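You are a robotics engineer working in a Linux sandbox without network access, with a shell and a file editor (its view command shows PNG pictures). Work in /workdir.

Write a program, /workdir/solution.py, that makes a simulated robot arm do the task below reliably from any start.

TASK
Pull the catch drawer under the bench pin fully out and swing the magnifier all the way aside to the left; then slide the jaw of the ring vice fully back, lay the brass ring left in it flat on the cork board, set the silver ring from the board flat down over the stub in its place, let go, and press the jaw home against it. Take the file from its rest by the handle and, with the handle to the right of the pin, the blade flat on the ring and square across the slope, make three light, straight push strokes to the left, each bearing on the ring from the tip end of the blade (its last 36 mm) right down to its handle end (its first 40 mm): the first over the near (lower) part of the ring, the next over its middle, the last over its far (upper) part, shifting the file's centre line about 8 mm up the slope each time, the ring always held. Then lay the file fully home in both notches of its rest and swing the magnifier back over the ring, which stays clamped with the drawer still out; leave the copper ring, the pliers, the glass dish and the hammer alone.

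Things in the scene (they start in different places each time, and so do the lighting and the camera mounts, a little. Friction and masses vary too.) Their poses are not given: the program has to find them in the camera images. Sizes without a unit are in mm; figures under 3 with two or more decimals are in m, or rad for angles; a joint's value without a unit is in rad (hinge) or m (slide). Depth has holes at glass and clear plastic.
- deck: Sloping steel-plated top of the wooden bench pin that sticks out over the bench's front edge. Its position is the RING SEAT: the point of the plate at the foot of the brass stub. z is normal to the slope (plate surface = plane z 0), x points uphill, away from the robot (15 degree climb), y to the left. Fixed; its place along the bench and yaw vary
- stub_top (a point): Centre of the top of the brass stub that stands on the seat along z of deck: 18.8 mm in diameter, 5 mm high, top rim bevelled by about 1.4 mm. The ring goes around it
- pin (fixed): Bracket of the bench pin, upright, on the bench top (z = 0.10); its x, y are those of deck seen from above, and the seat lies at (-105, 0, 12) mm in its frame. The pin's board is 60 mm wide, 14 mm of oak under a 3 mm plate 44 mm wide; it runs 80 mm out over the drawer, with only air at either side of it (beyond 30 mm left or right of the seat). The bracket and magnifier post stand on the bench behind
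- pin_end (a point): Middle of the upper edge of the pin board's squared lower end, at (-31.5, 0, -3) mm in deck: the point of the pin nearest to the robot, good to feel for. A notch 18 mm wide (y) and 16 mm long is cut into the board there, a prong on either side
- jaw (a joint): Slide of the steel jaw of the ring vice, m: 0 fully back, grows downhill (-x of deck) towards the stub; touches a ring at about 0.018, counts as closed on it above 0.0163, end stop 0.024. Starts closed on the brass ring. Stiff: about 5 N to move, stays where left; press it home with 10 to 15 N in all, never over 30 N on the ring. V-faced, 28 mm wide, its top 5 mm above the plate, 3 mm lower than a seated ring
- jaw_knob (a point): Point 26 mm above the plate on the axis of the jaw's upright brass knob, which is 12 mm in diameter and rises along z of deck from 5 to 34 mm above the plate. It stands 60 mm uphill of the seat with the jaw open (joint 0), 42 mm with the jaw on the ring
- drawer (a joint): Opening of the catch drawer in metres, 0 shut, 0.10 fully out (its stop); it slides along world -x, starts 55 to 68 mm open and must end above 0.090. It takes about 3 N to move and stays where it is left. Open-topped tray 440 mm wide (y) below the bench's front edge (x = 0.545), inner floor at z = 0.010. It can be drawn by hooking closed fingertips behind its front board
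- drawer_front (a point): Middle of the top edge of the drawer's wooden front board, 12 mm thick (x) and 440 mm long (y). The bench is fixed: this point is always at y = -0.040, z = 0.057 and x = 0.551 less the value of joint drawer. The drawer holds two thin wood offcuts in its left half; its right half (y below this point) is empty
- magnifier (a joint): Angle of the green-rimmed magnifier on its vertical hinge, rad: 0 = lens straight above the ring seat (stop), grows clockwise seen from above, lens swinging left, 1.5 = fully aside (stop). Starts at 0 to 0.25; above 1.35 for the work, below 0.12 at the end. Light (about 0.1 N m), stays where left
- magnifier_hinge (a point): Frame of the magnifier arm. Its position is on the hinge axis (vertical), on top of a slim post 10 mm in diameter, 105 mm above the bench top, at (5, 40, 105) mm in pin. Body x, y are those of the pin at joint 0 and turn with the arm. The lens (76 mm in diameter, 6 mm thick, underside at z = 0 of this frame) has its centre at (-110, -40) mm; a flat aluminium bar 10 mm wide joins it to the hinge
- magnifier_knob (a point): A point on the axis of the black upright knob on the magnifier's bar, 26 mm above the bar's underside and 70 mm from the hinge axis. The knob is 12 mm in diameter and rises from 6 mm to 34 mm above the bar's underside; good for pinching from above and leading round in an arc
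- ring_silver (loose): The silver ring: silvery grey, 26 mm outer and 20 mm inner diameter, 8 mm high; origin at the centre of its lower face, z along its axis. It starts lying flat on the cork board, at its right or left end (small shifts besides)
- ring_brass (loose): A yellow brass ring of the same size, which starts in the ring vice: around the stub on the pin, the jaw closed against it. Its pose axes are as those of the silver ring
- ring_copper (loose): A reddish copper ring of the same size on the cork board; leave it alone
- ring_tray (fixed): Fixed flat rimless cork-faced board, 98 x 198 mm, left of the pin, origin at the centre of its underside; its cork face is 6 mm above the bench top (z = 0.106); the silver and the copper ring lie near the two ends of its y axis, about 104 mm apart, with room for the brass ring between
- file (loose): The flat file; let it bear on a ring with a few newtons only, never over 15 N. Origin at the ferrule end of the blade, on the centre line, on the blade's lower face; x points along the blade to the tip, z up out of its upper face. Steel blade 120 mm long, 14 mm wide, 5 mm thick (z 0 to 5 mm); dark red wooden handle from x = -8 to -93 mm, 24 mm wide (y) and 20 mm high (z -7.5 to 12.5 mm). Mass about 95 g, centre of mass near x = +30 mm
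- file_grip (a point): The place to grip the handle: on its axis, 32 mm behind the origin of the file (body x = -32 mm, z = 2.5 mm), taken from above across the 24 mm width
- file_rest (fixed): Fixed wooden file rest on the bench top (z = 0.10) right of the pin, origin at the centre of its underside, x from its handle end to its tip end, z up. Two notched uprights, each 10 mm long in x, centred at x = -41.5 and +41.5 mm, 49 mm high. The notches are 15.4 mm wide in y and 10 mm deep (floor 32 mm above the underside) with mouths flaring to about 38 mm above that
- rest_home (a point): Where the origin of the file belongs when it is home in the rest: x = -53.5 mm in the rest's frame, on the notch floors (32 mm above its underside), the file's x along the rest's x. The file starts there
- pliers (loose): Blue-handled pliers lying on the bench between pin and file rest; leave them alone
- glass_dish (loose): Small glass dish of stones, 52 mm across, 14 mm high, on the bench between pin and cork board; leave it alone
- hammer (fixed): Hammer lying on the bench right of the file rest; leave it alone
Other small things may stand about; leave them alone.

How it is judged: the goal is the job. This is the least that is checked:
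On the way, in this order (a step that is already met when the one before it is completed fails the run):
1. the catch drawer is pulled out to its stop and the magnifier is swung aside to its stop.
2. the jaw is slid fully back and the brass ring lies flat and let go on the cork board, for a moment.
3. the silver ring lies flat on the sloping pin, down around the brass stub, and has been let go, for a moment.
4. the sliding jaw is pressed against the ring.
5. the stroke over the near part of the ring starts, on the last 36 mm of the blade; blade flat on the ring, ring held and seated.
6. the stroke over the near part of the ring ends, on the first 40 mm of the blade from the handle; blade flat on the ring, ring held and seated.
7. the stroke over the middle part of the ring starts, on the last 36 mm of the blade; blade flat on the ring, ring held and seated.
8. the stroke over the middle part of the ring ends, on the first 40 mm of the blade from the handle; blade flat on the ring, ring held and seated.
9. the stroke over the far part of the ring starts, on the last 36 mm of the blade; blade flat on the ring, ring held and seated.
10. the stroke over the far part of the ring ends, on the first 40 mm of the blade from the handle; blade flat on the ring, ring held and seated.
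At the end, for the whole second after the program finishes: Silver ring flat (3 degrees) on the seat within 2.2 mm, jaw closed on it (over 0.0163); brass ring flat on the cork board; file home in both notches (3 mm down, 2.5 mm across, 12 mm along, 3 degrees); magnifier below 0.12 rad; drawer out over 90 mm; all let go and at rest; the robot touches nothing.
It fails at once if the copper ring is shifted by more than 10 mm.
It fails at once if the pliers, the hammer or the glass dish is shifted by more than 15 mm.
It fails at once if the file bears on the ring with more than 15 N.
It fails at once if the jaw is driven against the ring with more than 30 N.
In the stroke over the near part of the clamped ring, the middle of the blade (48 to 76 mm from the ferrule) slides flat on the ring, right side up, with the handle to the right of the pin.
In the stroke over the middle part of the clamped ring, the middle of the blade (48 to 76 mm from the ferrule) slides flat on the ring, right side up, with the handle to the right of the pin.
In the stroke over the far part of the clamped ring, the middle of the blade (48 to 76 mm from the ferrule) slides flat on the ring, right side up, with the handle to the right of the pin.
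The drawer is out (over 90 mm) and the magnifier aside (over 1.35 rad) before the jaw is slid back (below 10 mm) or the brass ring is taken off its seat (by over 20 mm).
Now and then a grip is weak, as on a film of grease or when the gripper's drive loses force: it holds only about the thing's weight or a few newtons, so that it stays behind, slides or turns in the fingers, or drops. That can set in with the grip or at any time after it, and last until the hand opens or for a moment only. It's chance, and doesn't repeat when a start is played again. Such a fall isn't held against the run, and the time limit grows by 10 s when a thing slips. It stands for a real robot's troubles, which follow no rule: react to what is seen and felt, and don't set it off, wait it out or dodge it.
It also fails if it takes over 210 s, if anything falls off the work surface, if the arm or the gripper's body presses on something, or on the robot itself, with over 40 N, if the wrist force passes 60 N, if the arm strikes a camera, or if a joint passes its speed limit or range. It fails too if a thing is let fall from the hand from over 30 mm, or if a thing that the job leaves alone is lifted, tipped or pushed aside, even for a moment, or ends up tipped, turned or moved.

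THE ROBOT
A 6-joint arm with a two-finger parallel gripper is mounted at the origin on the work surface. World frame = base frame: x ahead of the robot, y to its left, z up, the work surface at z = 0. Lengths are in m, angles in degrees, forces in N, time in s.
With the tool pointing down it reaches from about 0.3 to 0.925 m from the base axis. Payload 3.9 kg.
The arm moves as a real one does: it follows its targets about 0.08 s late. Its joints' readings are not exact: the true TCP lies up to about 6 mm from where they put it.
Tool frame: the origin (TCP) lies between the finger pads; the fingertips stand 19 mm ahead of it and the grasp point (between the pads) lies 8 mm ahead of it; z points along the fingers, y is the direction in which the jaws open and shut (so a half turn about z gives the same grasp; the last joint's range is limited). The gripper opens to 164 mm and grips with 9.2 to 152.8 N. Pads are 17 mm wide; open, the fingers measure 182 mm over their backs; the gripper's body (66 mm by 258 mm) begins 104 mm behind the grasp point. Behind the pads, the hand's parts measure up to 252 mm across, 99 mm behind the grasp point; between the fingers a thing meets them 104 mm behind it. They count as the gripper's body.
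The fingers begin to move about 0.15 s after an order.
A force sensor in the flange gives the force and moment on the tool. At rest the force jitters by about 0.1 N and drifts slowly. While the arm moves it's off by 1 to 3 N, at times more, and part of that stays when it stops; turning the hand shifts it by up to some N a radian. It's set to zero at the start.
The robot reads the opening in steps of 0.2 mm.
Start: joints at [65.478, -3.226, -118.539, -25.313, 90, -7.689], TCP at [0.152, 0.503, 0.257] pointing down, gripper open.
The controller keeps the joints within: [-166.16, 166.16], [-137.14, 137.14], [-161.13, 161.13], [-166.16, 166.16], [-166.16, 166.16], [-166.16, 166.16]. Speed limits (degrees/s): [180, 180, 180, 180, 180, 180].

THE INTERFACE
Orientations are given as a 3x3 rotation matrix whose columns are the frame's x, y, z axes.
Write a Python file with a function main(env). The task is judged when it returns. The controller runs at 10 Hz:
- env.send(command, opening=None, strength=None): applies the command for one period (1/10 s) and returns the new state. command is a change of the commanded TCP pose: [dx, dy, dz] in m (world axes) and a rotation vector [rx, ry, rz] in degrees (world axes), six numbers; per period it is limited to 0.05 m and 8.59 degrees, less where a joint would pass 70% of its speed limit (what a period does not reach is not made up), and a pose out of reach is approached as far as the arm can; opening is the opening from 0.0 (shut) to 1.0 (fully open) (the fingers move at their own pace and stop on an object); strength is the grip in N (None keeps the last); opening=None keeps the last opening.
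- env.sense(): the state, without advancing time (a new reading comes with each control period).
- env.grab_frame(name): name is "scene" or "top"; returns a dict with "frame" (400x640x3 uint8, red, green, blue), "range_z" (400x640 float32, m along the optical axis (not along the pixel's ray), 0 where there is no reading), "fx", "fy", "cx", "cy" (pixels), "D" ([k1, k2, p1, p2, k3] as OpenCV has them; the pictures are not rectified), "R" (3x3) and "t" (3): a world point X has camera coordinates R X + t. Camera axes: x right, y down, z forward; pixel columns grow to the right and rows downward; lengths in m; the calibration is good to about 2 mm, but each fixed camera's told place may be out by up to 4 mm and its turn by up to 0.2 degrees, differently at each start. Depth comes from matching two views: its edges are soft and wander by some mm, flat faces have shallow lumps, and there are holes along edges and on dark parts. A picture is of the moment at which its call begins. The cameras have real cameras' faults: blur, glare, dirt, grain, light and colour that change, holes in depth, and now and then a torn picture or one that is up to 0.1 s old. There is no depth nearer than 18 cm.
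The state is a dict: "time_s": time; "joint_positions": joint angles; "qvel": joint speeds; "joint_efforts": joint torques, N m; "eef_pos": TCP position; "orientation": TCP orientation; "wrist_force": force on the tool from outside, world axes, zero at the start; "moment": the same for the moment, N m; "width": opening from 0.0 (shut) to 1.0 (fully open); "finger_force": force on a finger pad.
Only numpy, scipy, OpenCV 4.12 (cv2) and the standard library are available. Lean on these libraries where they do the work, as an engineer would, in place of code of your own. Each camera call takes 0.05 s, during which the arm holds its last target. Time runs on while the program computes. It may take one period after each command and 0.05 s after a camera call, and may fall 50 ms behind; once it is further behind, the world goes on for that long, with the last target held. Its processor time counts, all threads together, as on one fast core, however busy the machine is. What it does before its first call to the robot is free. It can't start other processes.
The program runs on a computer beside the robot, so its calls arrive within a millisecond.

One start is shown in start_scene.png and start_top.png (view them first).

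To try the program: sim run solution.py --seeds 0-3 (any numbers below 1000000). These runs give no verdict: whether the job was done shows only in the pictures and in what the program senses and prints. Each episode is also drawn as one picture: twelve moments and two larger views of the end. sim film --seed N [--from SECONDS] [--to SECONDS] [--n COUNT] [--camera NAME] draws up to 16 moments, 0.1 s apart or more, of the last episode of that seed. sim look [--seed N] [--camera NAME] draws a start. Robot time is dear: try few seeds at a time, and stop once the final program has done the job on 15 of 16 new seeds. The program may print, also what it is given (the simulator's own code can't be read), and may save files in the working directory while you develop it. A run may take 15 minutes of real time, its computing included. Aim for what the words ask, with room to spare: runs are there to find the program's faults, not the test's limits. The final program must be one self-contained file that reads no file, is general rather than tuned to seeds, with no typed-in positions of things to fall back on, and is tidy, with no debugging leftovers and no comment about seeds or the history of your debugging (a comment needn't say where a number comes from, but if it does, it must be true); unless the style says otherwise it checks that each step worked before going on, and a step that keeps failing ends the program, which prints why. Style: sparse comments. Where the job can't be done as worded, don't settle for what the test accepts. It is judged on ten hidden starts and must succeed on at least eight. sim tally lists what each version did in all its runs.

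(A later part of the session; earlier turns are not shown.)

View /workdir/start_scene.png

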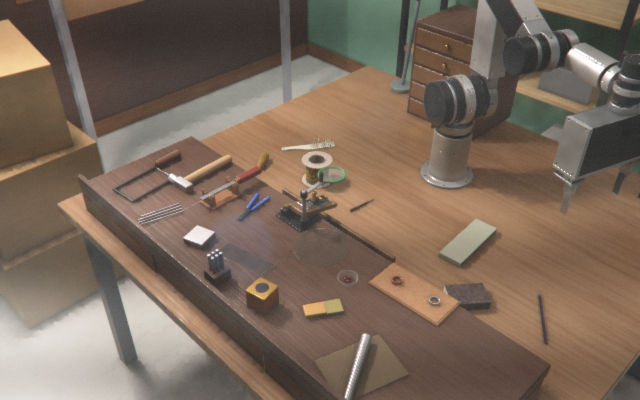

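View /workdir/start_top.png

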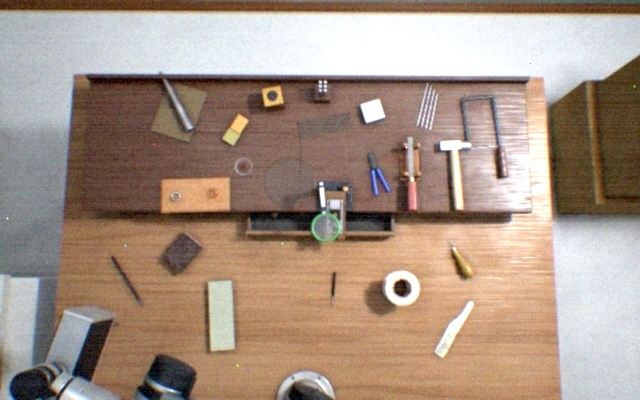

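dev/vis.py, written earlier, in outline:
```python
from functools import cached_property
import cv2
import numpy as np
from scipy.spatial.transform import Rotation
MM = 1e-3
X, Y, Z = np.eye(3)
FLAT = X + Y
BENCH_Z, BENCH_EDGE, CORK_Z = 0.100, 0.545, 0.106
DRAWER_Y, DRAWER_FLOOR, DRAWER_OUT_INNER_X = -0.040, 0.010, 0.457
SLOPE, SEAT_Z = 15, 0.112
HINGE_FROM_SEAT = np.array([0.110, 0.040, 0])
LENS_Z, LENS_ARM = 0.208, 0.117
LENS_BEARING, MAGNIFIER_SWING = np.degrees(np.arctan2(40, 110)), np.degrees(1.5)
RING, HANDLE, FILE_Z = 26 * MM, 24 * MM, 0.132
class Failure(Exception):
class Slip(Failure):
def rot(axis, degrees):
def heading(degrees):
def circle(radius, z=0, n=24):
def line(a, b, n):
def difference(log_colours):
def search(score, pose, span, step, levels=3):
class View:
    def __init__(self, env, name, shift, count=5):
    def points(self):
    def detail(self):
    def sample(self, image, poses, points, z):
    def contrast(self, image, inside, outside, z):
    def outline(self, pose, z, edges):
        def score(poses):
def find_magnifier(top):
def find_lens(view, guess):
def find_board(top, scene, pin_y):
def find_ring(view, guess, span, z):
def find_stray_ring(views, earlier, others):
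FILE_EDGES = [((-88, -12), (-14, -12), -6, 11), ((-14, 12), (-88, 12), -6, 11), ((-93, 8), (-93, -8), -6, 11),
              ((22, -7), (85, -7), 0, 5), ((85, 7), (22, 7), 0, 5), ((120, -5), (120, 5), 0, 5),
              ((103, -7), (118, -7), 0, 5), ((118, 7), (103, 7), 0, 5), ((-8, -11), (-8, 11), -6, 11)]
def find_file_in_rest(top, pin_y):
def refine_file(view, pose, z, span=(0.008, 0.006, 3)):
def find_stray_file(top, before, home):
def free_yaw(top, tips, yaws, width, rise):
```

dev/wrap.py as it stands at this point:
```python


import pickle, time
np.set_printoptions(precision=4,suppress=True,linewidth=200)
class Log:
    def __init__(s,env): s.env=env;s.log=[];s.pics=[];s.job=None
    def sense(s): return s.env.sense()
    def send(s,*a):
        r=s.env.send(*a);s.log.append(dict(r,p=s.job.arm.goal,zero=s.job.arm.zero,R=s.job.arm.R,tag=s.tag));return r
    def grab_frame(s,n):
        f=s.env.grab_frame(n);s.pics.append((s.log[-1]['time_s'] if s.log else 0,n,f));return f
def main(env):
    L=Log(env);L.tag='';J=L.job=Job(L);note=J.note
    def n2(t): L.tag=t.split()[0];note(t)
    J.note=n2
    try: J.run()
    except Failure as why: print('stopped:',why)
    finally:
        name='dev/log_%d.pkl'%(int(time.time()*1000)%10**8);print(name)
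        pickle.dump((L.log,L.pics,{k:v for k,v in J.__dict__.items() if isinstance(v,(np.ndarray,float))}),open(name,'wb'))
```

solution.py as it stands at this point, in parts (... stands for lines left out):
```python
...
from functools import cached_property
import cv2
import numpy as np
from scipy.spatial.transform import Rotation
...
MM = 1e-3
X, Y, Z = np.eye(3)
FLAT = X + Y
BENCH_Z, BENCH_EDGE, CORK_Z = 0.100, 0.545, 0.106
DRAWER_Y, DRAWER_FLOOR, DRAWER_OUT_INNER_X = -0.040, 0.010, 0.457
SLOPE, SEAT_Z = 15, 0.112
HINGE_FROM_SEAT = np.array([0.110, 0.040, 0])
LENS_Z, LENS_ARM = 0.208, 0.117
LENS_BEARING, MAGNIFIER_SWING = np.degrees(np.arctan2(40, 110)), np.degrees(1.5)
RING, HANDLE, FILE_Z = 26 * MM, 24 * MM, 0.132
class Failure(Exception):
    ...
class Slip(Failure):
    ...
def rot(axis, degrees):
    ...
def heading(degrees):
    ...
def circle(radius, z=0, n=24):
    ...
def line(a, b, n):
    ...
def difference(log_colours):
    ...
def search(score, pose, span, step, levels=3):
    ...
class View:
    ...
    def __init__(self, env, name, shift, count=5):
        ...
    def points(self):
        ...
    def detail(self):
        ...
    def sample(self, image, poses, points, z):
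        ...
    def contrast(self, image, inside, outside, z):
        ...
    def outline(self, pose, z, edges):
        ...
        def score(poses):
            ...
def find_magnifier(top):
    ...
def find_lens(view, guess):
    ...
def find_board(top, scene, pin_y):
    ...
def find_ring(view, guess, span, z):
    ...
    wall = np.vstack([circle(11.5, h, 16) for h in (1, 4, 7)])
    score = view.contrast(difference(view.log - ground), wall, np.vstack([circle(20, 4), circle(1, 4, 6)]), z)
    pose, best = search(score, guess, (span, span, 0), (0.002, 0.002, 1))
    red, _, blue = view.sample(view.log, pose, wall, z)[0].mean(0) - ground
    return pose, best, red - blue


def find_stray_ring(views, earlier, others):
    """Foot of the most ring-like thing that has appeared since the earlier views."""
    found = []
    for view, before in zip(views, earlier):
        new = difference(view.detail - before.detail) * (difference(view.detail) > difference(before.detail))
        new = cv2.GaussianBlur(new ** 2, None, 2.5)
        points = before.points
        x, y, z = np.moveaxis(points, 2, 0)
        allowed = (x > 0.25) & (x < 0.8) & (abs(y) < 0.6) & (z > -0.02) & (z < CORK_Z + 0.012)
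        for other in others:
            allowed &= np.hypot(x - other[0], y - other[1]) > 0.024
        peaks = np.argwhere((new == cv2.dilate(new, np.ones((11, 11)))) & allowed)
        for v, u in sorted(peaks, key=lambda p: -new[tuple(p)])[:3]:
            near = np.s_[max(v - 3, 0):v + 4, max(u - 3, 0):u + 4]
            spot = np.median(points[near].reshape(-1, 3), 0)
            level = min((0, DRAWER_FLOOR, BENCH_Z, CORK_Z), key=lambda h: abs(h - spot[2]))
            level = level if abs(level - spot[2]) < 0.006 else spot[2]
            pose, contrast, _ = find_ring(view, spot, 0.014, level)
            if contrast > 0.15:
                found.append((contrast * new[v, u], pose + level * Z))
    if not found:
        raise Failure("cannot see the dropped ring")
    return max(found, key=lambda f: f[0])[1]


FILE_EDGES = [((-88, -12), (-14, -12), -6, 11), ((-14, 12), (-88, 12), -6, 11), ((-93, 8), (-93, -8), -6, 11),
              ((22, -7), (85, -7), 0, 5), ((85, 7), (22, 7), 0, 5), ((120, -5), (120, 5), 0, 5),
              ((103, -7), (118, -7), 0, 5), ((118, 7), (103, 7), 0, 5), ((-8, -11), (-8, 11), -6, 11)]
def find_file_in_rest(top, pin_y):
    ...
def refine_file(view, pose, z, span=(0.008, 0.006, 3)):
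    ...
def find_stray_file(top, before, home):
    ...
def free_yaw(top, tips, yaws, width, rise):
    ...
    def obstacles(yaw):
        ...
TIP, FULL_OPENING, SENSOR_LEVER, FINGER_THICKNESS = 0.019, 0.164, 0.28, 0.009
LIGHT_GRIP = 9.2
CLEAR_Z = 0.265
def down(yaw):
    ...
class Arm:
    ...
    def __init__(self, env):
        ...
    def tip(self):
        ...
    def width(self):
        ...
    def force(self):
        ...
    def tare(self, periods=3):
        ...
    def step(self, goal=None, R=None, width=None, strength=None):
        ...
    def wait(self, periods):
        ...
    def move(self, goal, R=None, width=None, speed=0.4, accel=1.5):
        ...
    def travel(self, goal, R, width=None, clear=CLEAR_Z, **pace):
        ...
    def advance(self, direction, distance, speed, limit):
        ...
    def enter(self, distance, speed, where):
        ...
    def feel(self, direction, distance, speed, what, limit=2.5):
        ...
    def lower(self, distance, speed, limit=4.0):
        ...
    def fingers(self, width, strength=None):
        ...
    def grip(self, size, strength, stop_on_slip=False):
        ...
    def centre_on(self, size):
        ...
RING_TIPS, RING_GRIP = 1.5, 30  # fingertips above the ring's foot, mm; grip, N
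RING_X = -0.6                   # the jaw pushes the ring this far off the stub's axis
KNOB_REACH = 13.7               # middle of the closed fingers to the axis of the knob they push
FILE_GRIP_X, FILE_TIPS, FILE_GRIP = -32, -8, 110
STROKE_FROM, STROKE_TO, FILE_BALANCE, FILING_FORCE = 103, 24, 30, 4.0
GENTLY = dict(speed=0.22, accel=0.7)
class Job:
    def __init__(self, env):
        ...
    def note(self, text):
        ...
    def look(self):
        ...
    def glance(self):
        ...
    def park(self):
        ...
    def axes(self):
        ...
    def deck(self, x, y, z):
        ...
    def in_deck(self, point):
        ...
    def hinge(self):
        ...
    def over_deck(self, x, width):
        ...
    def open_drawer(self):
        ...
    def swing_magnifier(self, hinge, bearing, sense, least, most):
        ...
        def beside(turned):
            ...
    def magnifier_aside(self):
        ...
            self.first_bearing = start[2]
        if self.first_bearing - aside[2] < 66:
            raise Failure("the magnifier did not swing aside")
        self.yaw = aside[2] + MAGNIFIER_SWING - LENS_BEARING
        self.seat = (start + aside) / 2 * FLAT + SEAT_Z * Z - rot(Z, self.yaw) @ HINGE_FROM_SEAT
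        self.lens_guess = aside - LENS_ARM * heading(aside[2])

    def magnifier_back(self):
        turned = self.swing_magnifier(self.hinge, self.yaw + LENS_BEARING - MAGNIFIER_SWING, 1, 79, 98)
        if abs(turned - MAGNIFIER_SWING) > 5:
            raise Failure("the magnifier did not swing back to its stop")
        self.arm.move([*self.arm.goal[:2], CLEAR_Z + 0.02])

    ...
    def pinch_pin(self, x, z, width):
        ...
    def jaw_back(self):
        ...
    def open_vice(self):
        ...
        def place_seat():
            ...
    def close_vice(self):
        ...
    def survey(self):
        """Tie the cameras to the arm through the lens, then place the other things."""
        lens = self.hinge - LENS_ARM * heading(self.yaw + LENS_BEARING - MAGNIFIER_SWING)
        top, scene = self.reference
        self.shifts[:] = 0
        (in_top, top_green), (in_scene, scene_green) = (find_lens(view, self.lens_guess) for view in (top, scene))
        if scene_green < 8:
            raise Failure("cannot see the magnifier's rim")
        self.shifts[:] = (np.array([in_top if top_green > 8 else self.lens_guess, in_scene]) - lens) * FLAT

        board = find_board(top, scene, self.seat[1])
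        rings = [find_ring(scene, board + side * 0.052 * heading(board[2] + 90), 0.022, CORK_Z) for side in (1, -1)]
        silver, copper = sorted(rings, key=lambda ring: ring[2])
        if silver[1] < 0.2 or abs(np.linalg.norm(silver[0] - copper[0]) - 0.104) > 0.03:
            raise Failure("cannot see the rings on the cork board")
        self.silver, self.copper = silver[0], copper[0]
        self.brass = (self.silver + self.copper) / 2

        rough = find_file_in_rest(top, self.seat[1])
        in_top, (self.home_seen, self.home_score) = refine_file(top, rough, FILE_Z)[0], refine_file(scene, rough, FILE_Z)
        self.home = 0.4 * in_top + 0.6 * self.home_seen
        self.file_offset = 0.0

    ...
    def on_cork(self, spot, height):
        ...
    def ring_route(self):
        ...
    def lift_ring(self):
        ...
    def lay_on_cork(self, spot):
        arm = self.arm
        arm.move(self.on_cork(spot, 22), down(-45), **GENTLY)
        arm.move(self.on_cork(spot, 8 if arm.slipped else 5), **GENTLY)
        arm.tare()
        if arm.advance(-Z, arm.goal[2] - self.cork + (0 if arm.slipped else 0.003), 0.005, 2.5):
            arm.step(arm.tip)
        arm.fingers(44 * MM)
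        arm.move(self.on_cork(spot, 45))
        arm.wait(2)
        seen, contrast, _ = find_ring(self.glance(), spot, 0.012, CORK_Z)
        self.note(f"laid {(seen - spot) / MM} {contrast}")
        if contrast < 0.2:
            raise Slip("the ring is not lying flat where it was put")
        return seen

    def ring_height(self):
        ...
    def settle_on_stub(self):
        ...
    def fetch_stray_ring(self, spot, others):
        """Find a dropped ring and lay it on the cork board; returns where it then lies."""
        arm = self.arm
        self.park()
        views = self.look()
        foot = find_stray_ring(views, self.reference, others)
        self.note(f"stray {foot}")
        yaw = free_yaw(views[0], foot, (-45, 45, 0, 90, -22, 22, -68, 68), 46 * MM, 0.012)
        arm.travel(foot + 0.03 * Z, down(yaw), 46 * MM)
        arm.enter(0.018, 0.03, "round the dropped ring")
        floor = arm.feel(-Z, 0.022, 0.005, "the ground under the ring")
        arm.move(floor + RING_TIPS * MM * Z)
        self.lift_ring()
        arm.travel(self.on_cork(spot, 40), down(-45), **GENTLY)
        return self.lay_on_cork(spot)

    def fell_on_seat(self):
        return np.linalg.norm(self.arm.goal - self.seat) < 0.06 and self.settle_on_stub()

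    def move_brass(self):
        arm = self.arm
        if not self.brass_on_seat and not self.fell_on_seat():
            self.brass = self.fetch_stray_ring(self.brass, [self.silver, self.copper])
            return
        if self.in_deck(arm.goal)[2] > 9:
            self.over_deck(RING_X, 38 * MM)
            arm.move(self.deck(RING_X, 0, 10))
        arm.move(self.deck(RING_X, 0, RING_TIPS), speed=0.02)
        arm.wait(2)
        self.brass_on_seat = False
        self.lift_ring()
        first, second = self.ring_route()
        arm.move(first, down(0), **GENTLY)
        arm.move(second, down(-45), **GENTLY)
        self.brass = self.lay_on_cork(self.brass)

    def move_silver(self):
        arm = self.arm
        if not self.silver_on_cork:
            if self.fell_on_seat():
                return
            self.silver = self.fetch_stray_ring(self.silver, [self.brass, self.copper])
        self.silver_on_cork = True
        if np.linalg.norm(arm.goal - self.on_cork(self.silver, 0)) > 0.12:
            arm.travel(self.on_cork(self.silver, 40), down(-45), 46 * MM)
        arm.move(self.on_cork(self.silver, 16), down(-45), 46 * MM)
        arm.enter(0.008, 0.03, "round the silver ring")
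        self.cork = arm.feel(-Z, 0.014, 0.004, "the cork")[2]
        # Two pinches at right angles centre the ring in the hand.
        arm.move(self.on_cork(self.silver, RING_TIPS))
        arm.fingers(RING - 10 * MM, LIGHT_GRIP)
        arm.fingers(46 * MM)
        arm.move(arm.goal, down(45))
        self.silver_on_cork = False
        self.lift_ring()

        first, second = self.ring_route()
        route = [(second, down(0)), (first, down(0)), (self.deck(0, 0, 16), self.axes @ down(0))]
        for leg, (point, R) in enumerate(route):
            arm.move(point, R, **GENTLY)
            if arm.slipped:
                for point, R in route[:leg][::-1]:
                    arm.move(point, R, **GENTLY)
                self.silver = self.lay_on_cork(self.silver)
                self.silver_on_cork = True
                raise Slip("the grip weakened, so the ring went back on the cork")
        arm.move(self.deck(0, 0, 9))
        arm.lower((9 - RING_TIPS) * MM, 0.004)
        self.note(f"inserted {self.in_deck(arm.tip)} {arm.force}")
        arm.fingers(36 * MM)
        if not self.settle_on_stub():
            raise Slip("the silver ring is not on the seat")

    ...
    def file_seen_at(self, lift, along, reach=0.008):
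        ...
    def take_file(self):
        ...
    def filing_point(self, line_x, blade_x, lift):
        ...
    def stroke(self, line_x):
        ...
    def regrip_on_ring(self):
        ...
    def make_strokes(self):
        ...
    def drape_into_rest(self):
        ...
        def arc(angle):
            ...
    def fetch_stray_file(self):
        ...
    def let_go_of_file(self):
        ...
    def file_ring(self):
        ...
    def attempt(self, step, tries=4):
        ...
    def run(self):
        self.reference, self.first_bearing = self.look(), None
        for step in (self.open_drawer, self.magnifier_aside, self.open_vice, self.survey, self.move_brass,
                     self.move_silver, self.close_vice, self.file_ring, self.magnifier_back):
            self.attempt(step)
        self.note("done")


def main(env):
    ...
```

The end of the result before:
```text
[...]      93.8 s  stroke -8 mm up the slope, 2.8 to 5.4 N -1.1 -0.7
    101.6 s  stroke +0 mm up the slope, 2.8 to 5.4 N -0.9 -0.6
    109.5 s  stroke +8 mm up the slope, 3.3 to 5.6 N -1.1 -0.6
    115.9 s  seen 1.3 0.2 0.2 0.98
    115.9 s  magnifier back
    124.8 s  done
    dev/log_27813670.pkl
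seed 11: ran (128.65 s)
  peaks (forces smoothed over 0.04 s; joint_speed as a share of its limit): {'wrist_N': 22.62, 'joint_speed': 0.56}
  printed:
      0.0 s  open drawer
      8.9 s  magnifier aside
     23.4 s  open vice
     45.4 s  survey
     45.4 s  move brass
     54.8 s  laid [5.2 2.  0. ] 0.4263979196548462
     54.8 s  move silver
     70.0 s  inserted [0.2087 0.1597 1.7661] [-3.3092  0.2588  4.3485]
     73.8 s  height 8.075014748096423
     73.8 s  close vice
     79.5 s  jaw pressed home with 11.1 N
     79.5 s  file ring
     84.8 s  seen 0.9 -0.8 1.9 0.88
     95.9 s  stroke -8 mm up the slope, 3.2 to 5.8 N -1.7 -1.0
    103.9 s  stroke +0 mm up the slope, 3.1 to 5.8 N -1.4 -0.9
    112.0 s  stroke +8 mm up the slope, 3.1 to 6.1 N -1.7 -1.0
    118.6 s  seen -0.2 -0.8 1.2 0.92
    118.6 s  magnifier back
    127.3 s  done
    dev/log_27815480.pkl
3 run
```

```bash
cd /workdir/dev; cat > t3.py <<'E'
from vis import *
import pickle,sys
np.set_printoptions(precision=1,suppress=True)
def views(pics,J):
    out=[]
    for i in range(0,len(pics),5):
        class E:
            k=i
            def grab_frame(s,n):s.k+=1;return pics[s.k-1][2]
        out.append((pics[i][0],pics[i][1],View(E(),'',J['shifts'][int(pics[i][1]=='scene')])))
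    return out
def patch(V,p,z,a=35,b=90,res=.4):
    gx,gy=np.mgrid[a:-a:-res,b:-b:-res];pts=np.c_[gx.ravel(),gy.ravel(),0*gx.ravel()]*MM
    return np.vstack([V.sample(V.rgb,p,q,z)[0] for q in np.array_split(pts,20)]).reshape(*gx.shape,3).clip(0,255).astype('u1').copy()
if __name__=='__main__':
  rows=[]
  for f in sys.argv[1:]:
    log,pics,J=pickle.load(open(f,'rb'));Vs=views(pics,J);c=(J['silver']+J['copper'])/2
    row=[]
    for t,n,V in Vs[3:4]+Vs[4:6]+Vs[-1:]:
        im=patch(V,c,.11);p,s,_=find_ring(V,c,.012,CORK_Z);print(t,(p-c)*1e3,s)
        for q in(c,J['silver']):cv2.circle(im,(int(225-(q-c)[1]*2500),int(87-(q-c)[0]*2500)),33,(0,255,0))
        row.append(im)
    rows.append(np.hstack(row))
  cv2.imwrite('o.png',np.vstack(rows)[...,::-1])
E
python3 t3.py log_27818147.pkl log_27813670.pkl log_27815480.pkl
```

View /workdir/dev/o.png

```text
20.6 [12.5 -4.   0. ] 0.014790967106819153
53.1 [ 4.5 -0.3  0. ] 0.30944570899009705
83.25 [ 5.2 -0.3  0. ] 0.4024972915649414
116.0 [ 5.7 -0.8  0. ] 0.39532363414764404
22.4 [ 4.5 -6.5  0. ] 0.03567147254943848
53.0 [7.3 0.8 0. ] 0.5640907883644104
83.15 [7.2 0.5 0. ] 0.682066023349762
115.9 [7.2 0.5 0. ] 0.7011176943778992
23.4 [7.2 5.5 0. ] 0.026921719312667847
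54.8 [5.2 2.  0. ] 0.4263979196548462
84.85 [4.3 1.4 0. ] 0.5401546955108643
118.6 [3.7 0.9 0. ] 0.5673953294754028
```

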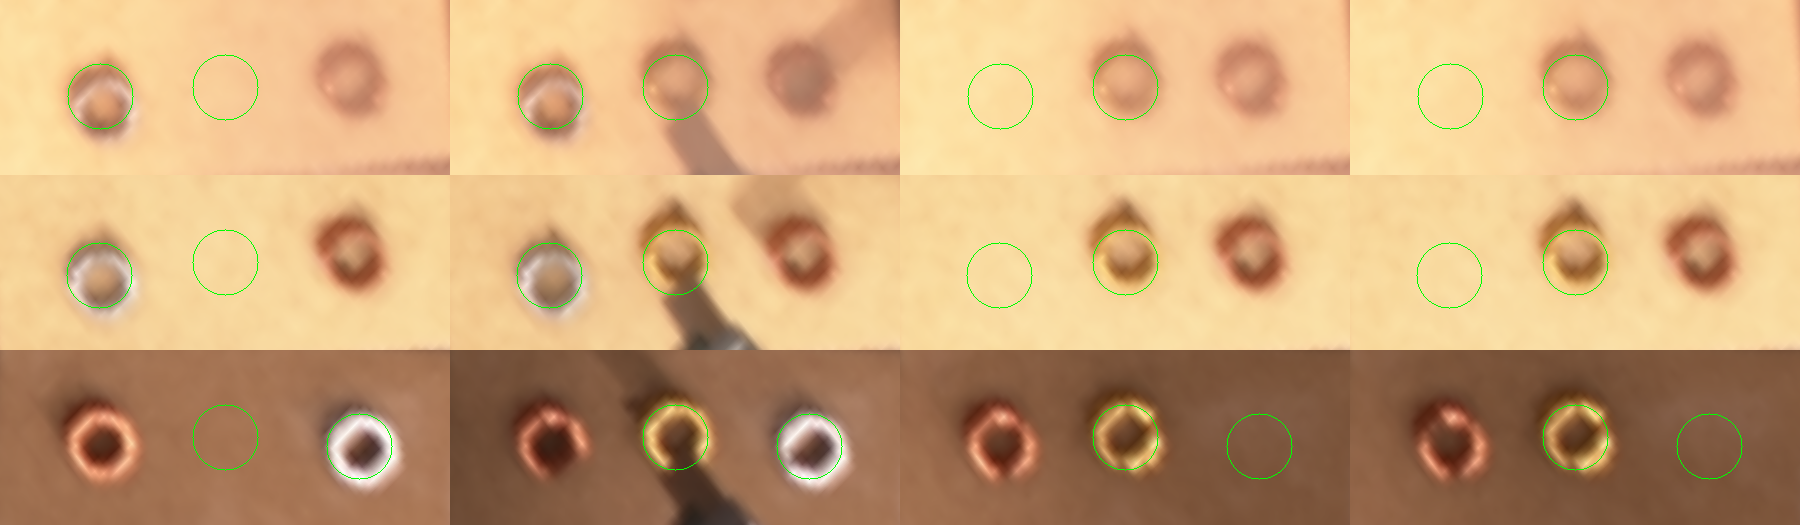

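```bash
cd /workdir/dev; cat > ed.py <<'E'
class Ed:
    def __init__(s,f): s.f=f;s.s=open(f).read()
    def rep(s,a,b):
        assert s.s.count(a)==1,(s.s.count(a),a)
        s.s=s.s.replace(a,b);open(s.f,'w').write(s.s)
E
python3 - <<'E'
from ed import Ed
v=Ed('vis.py');a=Ed('act.py')
v.rep('''def find_stray_ring(''','''def refine_silver(view, guess):
    """The silver ring's centre from its hue alone, which shadows do not shift."""
    wall = np.vstack([circle(11.5, h, 16) for h in (1, 4, 7)])
    blue = view.log[..., 2] - view.log[..., 0]
    score = view.contrast(blue, wall, np.vstack([circle(20, 4), circle(1, 4, 6)]), CORK_Z)
    pose, best = search(score, guess, (0.008, 0.008, 0), (0.002, 0.002, 1))
    return pose if best > 0.06 else guess


def find_stray_ring(''')
a.rep("sorted(rings, key=lambda ring: ring[2])","sorted(rings, key=lambda ring: ring[2] + find_ring(top, ring[0], 0.006, CORK_Z)[2] / 2)")
a.rep("self.silver, self.copper = silver[0], copper[0]","self.silver, self.copper = refine_silver(scene, silver[0]), copper[0]")
a.rep('''        arm.move(self.on_cork(spot, 45))
        arm.wait(2)
        seen, contrast, _ = find_ring(self.glance(), spot, 0.012, CORK_Z)''','''        arm.move(self.on_cork(spot, 75))
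        arm.wait(1)
        view = self.glance()
        seen, contrast, _ = find_ring(view, spot, 0.014, CORK_Z)''')
a.rep('''        if contrast < 0.2:
            raise Slip("the ring is not lying flat where it was put")
        return seen''','''        if contrast < 0.15:
            raise Slip("the ring is not lying where it was put")
        return refine_silver(view, seen)''')
a.rep("self.on_cork(self.silver, 0)) > 0.12","self.on_cork(self.silver, 0)) > 0.13")
E
cat > t4.py <<'E'
from t3 import *
import glob
for f in sorted(glob.glob('log_*.pkl'))[1:]:
    log,pics,J=pickle.load(open(f,'rb'));V=views(pics[:20],J)[3][2]
    p=find_ring(V,J['silver'],.01,CORK_Z)[0];q=refine_silver(V,p);print((q-p)*1e3)
E
python3 t4.py
cat > wrap.py <<'E'


import pickle, time
np.set_printoptions(precision=4,suppress=True,linewidth=200)
class Log:
    def __init__(s,env): s.env=env;s.log=[];s.pics=[];s.job=None;s.faults=list(FAULTS);s.on=None;s.open=1.0
    def sense(s): return s.env.sense()
    def send(s,c,o,f):
        J=s.job
        if o is not None:
            if s.on and o>s.open+1e-6: s.on=None
            s.open=o
        if not s.on and s.faults and J.arm.held and eval(s.faults[0][0],globals(),dict(J=J,A=J.arm,tag=s.tag,d=J.in_deck(J.arm.tip))):
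            s.on=list(s.faults.pop(0)[1:]);print('INJECT',s.log[-1]['time_s'],s.on)
        if s.on:
            o=s.on[0]/164;s.on[1]-=1
            if s.on[1]<0: s.on=None;o=s.open
        r=s.env.send(c,o,f);s.log.append(dict(r,p=J.arm.goal,zero=J.arm.zero,R=J.arm.R,tag=s.tag));return r
    def grab_frame(s,n):
        f=s.env.grab_frame(n);s.pics.append((s.log[-1]['time_s'] if s.log else 0,n,f));return f
def main(env):
    L=Log(env);L.tag='';J=L.job=Job(L);note=J.note
    def n2(t): L.tag=t.split()[0];note(t)
    J.note=n2
    for k in SKIP:
        def skip():pass
        setattr(J,k,skip)
    exec(EXTRA,globals(),dict(J=J))
    try: J.run()
    except Failure as why: print('stopped:',why)
    finally:
        name='dev/log_%d.pkl'%(int(time.time()*1000)%10**8);print(name)
        pickle.dump((L.log,L.pics,{k:v for k,v in J.__dict__.items() if isinstance(v,(np.ndarray,float))}),open(name,'wb'))
E
cat > mk.sh <<'E'
cd /workdir; cat dev/vis.py dev/act.py > solution.py; cat solution.py dev/wrap.py > dev/logged.py
echo "FAULTS=[];SKIP=[];EXTRA=''" >> dev/logged.py; [ -n "$1" ] && cat dev/$1 >> dev/logged.py; true
E
cat > s1.py <<'E'
FAULTS=[("A.held[0]==RING and A.tip[1]>0.15",40,3),("A.held[0]==RING and not J.silver_on_cork and A.tip[0]<0.53 and A.tip[1]>.2",40,3)]
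SKIP=['magnifier_back']
EXTRA='''
def file_ring(J=J):
    arm=J.arm;J.take_file();arm.stop_on_slip=False;arm.move(J.rest[0],speed=.03);arm.held=None
    for w in (20,22,23,23.5,23.8,24,24.1,24.2,24.3,24.4,24.5,24.6):
        arm.step(width=w*MM);arm.wait(3);print(w,arm.width,arm.state['finger_force'])
    arm.step(width=.014,strength=1);arm.wait(4);print(arm.state['finger_force'])
J.file_ring=file_ring
'''
E
sh mk.sh s1.py; cd ..;  sim run dev/logged.py --seeds 12
```

```text
[-3.5 -1.5  0. ]
[-2.  -0.8  0. ]
[-0.8 -0.5  0. ]
[2.  1.5 0. ]
[-2.  -0.8  0. ]
[-2.3 -0.3  0. ]
[-2.  -1.5  0. ]
[-2.  -1.5  0. ]
[-3.7 -1.8  0. ]
[-1.1 -0.8  0. ]
[-7.2 -2.3  0. ]
seed 12: stopped at 124.25 s: the program stopped with an error, or used up its computing time (124.25 s, 0.7 s of it while the program computed)
  peaks (forces smoothed over 0.04 s; joint_speed as a share of its limit): {'wrist_N': 22.85, 'joint_speed': 0.53}
  printed:
    Traceback (most recent call last):
      File "/workdir/dev/logged.py", line 1012, in main
        pickle.dump((L.log,L.pics,{k:v for k,v in J.__dict__.items() if isinstance(v,(np.ndarray,float))}),open(name,'wb'))
        ~~~~~~~~~~~^^^^^^^^^^^^^^^^^^^^^^^^^^^^^^^^^^^^^^^^^^^^^^^^^^^^^^^^^^^^^^^^^^^^^^^^^^^^^^^^^^^^^^^^^^^^^^^^^^^^^^^^
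    OSError: [Errno 27] File too large
      0.0 s  open drawer
      8.9 s  magnifier aside
     22.3 s  open vice
     43.7 s  survey
     43.7 s  move brass
    INJECT 47.2 [40, 3]
     47.9 s  it fell from the fingers; trying again
     52.4 s  stray [0.4183 0.2309 0.    ]
     69.7 s  laid [5.12 2.48 0.  ] 0.3954382836818695
     69.7 s  move silver
     76.9 s  weak grip on the ring, taking it again
    INJECT 79.9417 [40, 3]
     80.6 s  it fell from the fingers; trying again
     84.3 s  stray [0.5    0.025  0.1165]
     93.2 s  closed on 16.0 mm instead of 26 mm; trying again
     97.7 s  height 6.411821632993138
    100.9 s  stray [0.5    0.025  0.1165]
    109.8 s  closed on 16.0 mm instead of 26 mm; trying again
    114.3 s  height 6.412854243763856
    117.5 s  stray [0.5    0.025  0.1165]
    stopped: move silver keeps failing: closed on 16.0 mm instead of 26 mm
    dev/log_27997219.pkl
seed 12 drawn, picture: /workdir/pics/film_30_12.png
1 run
```

View /workdir/pics/film_30_12.png

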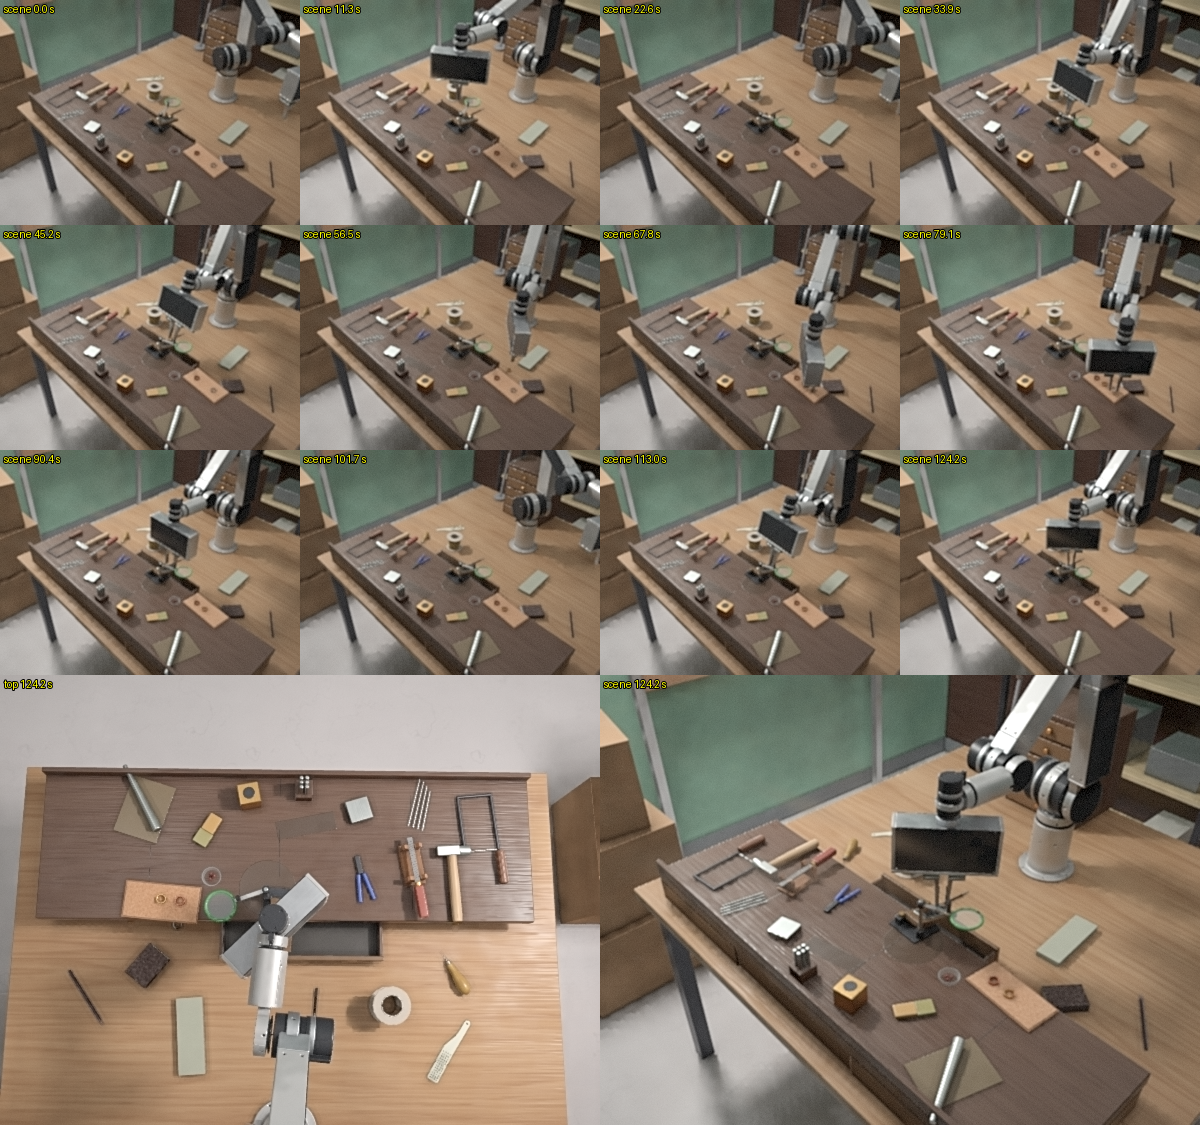

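```bash
cd /workdir/dev; rm log_27997219.pkl; python3 - <<'E'
from ed import Ed
a=Ed('act.py');w=Ed('wrap.py')
a.rep("find_stray_ring(views, self.reference, others)","find_stray_ring(views, self.reference, others + [self.deck(x, 0, 0) for x in range(-10, 80, 10)])")
w.rep("s.pics.append((s.log[-1]['time_s'] if s.log else 0,n,f))","s.pics.append((s.log[-1]['time_s'] if s.log else 0,n,dict(f,range_z=f['range_z'].astype('f2'))))")
w.rep("pickle.dump((L.log,L.pics,","pickle.dump((L.log,L.pics[:20]+L.pics[20:][-25:],")
t=Ed('t3.py');t.rep("return pics[s.k-1][2]","f=pics[s.k-1][2];return dict(f,range_z=f['range_z'].astype('f4'))")
E
cat > s2.py <<'E'
SKIP=['move_brass','move_silver','magnifier_back']
EXTRA='''
def file_ring(J=J):
    arm=J.arm;J.take_file();arm.stop_on_slip=False;arm.move(J.rest[0],speed=.03);arm.held=None
    for w in (20,22,23,23.5,23.8,24,24.1,24.2,24.3,24.4,24.5,24.6):
        arm.step(width=w*MM);arm.wait(3);print(w,arm.width,arm.state['finger_force'])
    arm.step(width=.014,strength=1);arm.wait(4);print(arm.state['finger_force'])
J.file_ring=file_ring
J.close_vice=lambda:J.over_deck(0,0.036)
'''
E
sh mk.sh s2.py; cd ..;  sim run dev/logged.py --seeds 13
```

```text
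seed 13: stopped at 42.80 s: the program stopped with an error, or used up its computing time (42.8 s)
  peaks (forces smoothed over 0.04 s; joint_speed as a share of its limit): {'wrist_N': 23.45, 'joint_speed': 0.53}
  printed:
    Traceback (most recent call last):
      File "/workdir/dev/logged.py", line 1008, in main
        try: J.run()
             ~~~~~^^
      File "/workdir/dev/logged.py", line 971, in run
        self.attempt(step)
        ~~~~~~~~~~~~^^^^^^
      File "/workdir/dev/logged.py", line 955, in attempt
        return step()
      File "<string>", line 8, in <lambda>
    NameError: name 'J' is not defined
      0.0 s  open drawer
      8.9 s  magnifier aside
     21.9 s  open vice
     42.8 s  survey
     42.8 s  skip
     42.8 s  skip
     42.8 s  <lambda>
    dev/log_28060255.pkl
seed 13 drawn, picture: /workdir/pics/film_31_13.png
1 run
```

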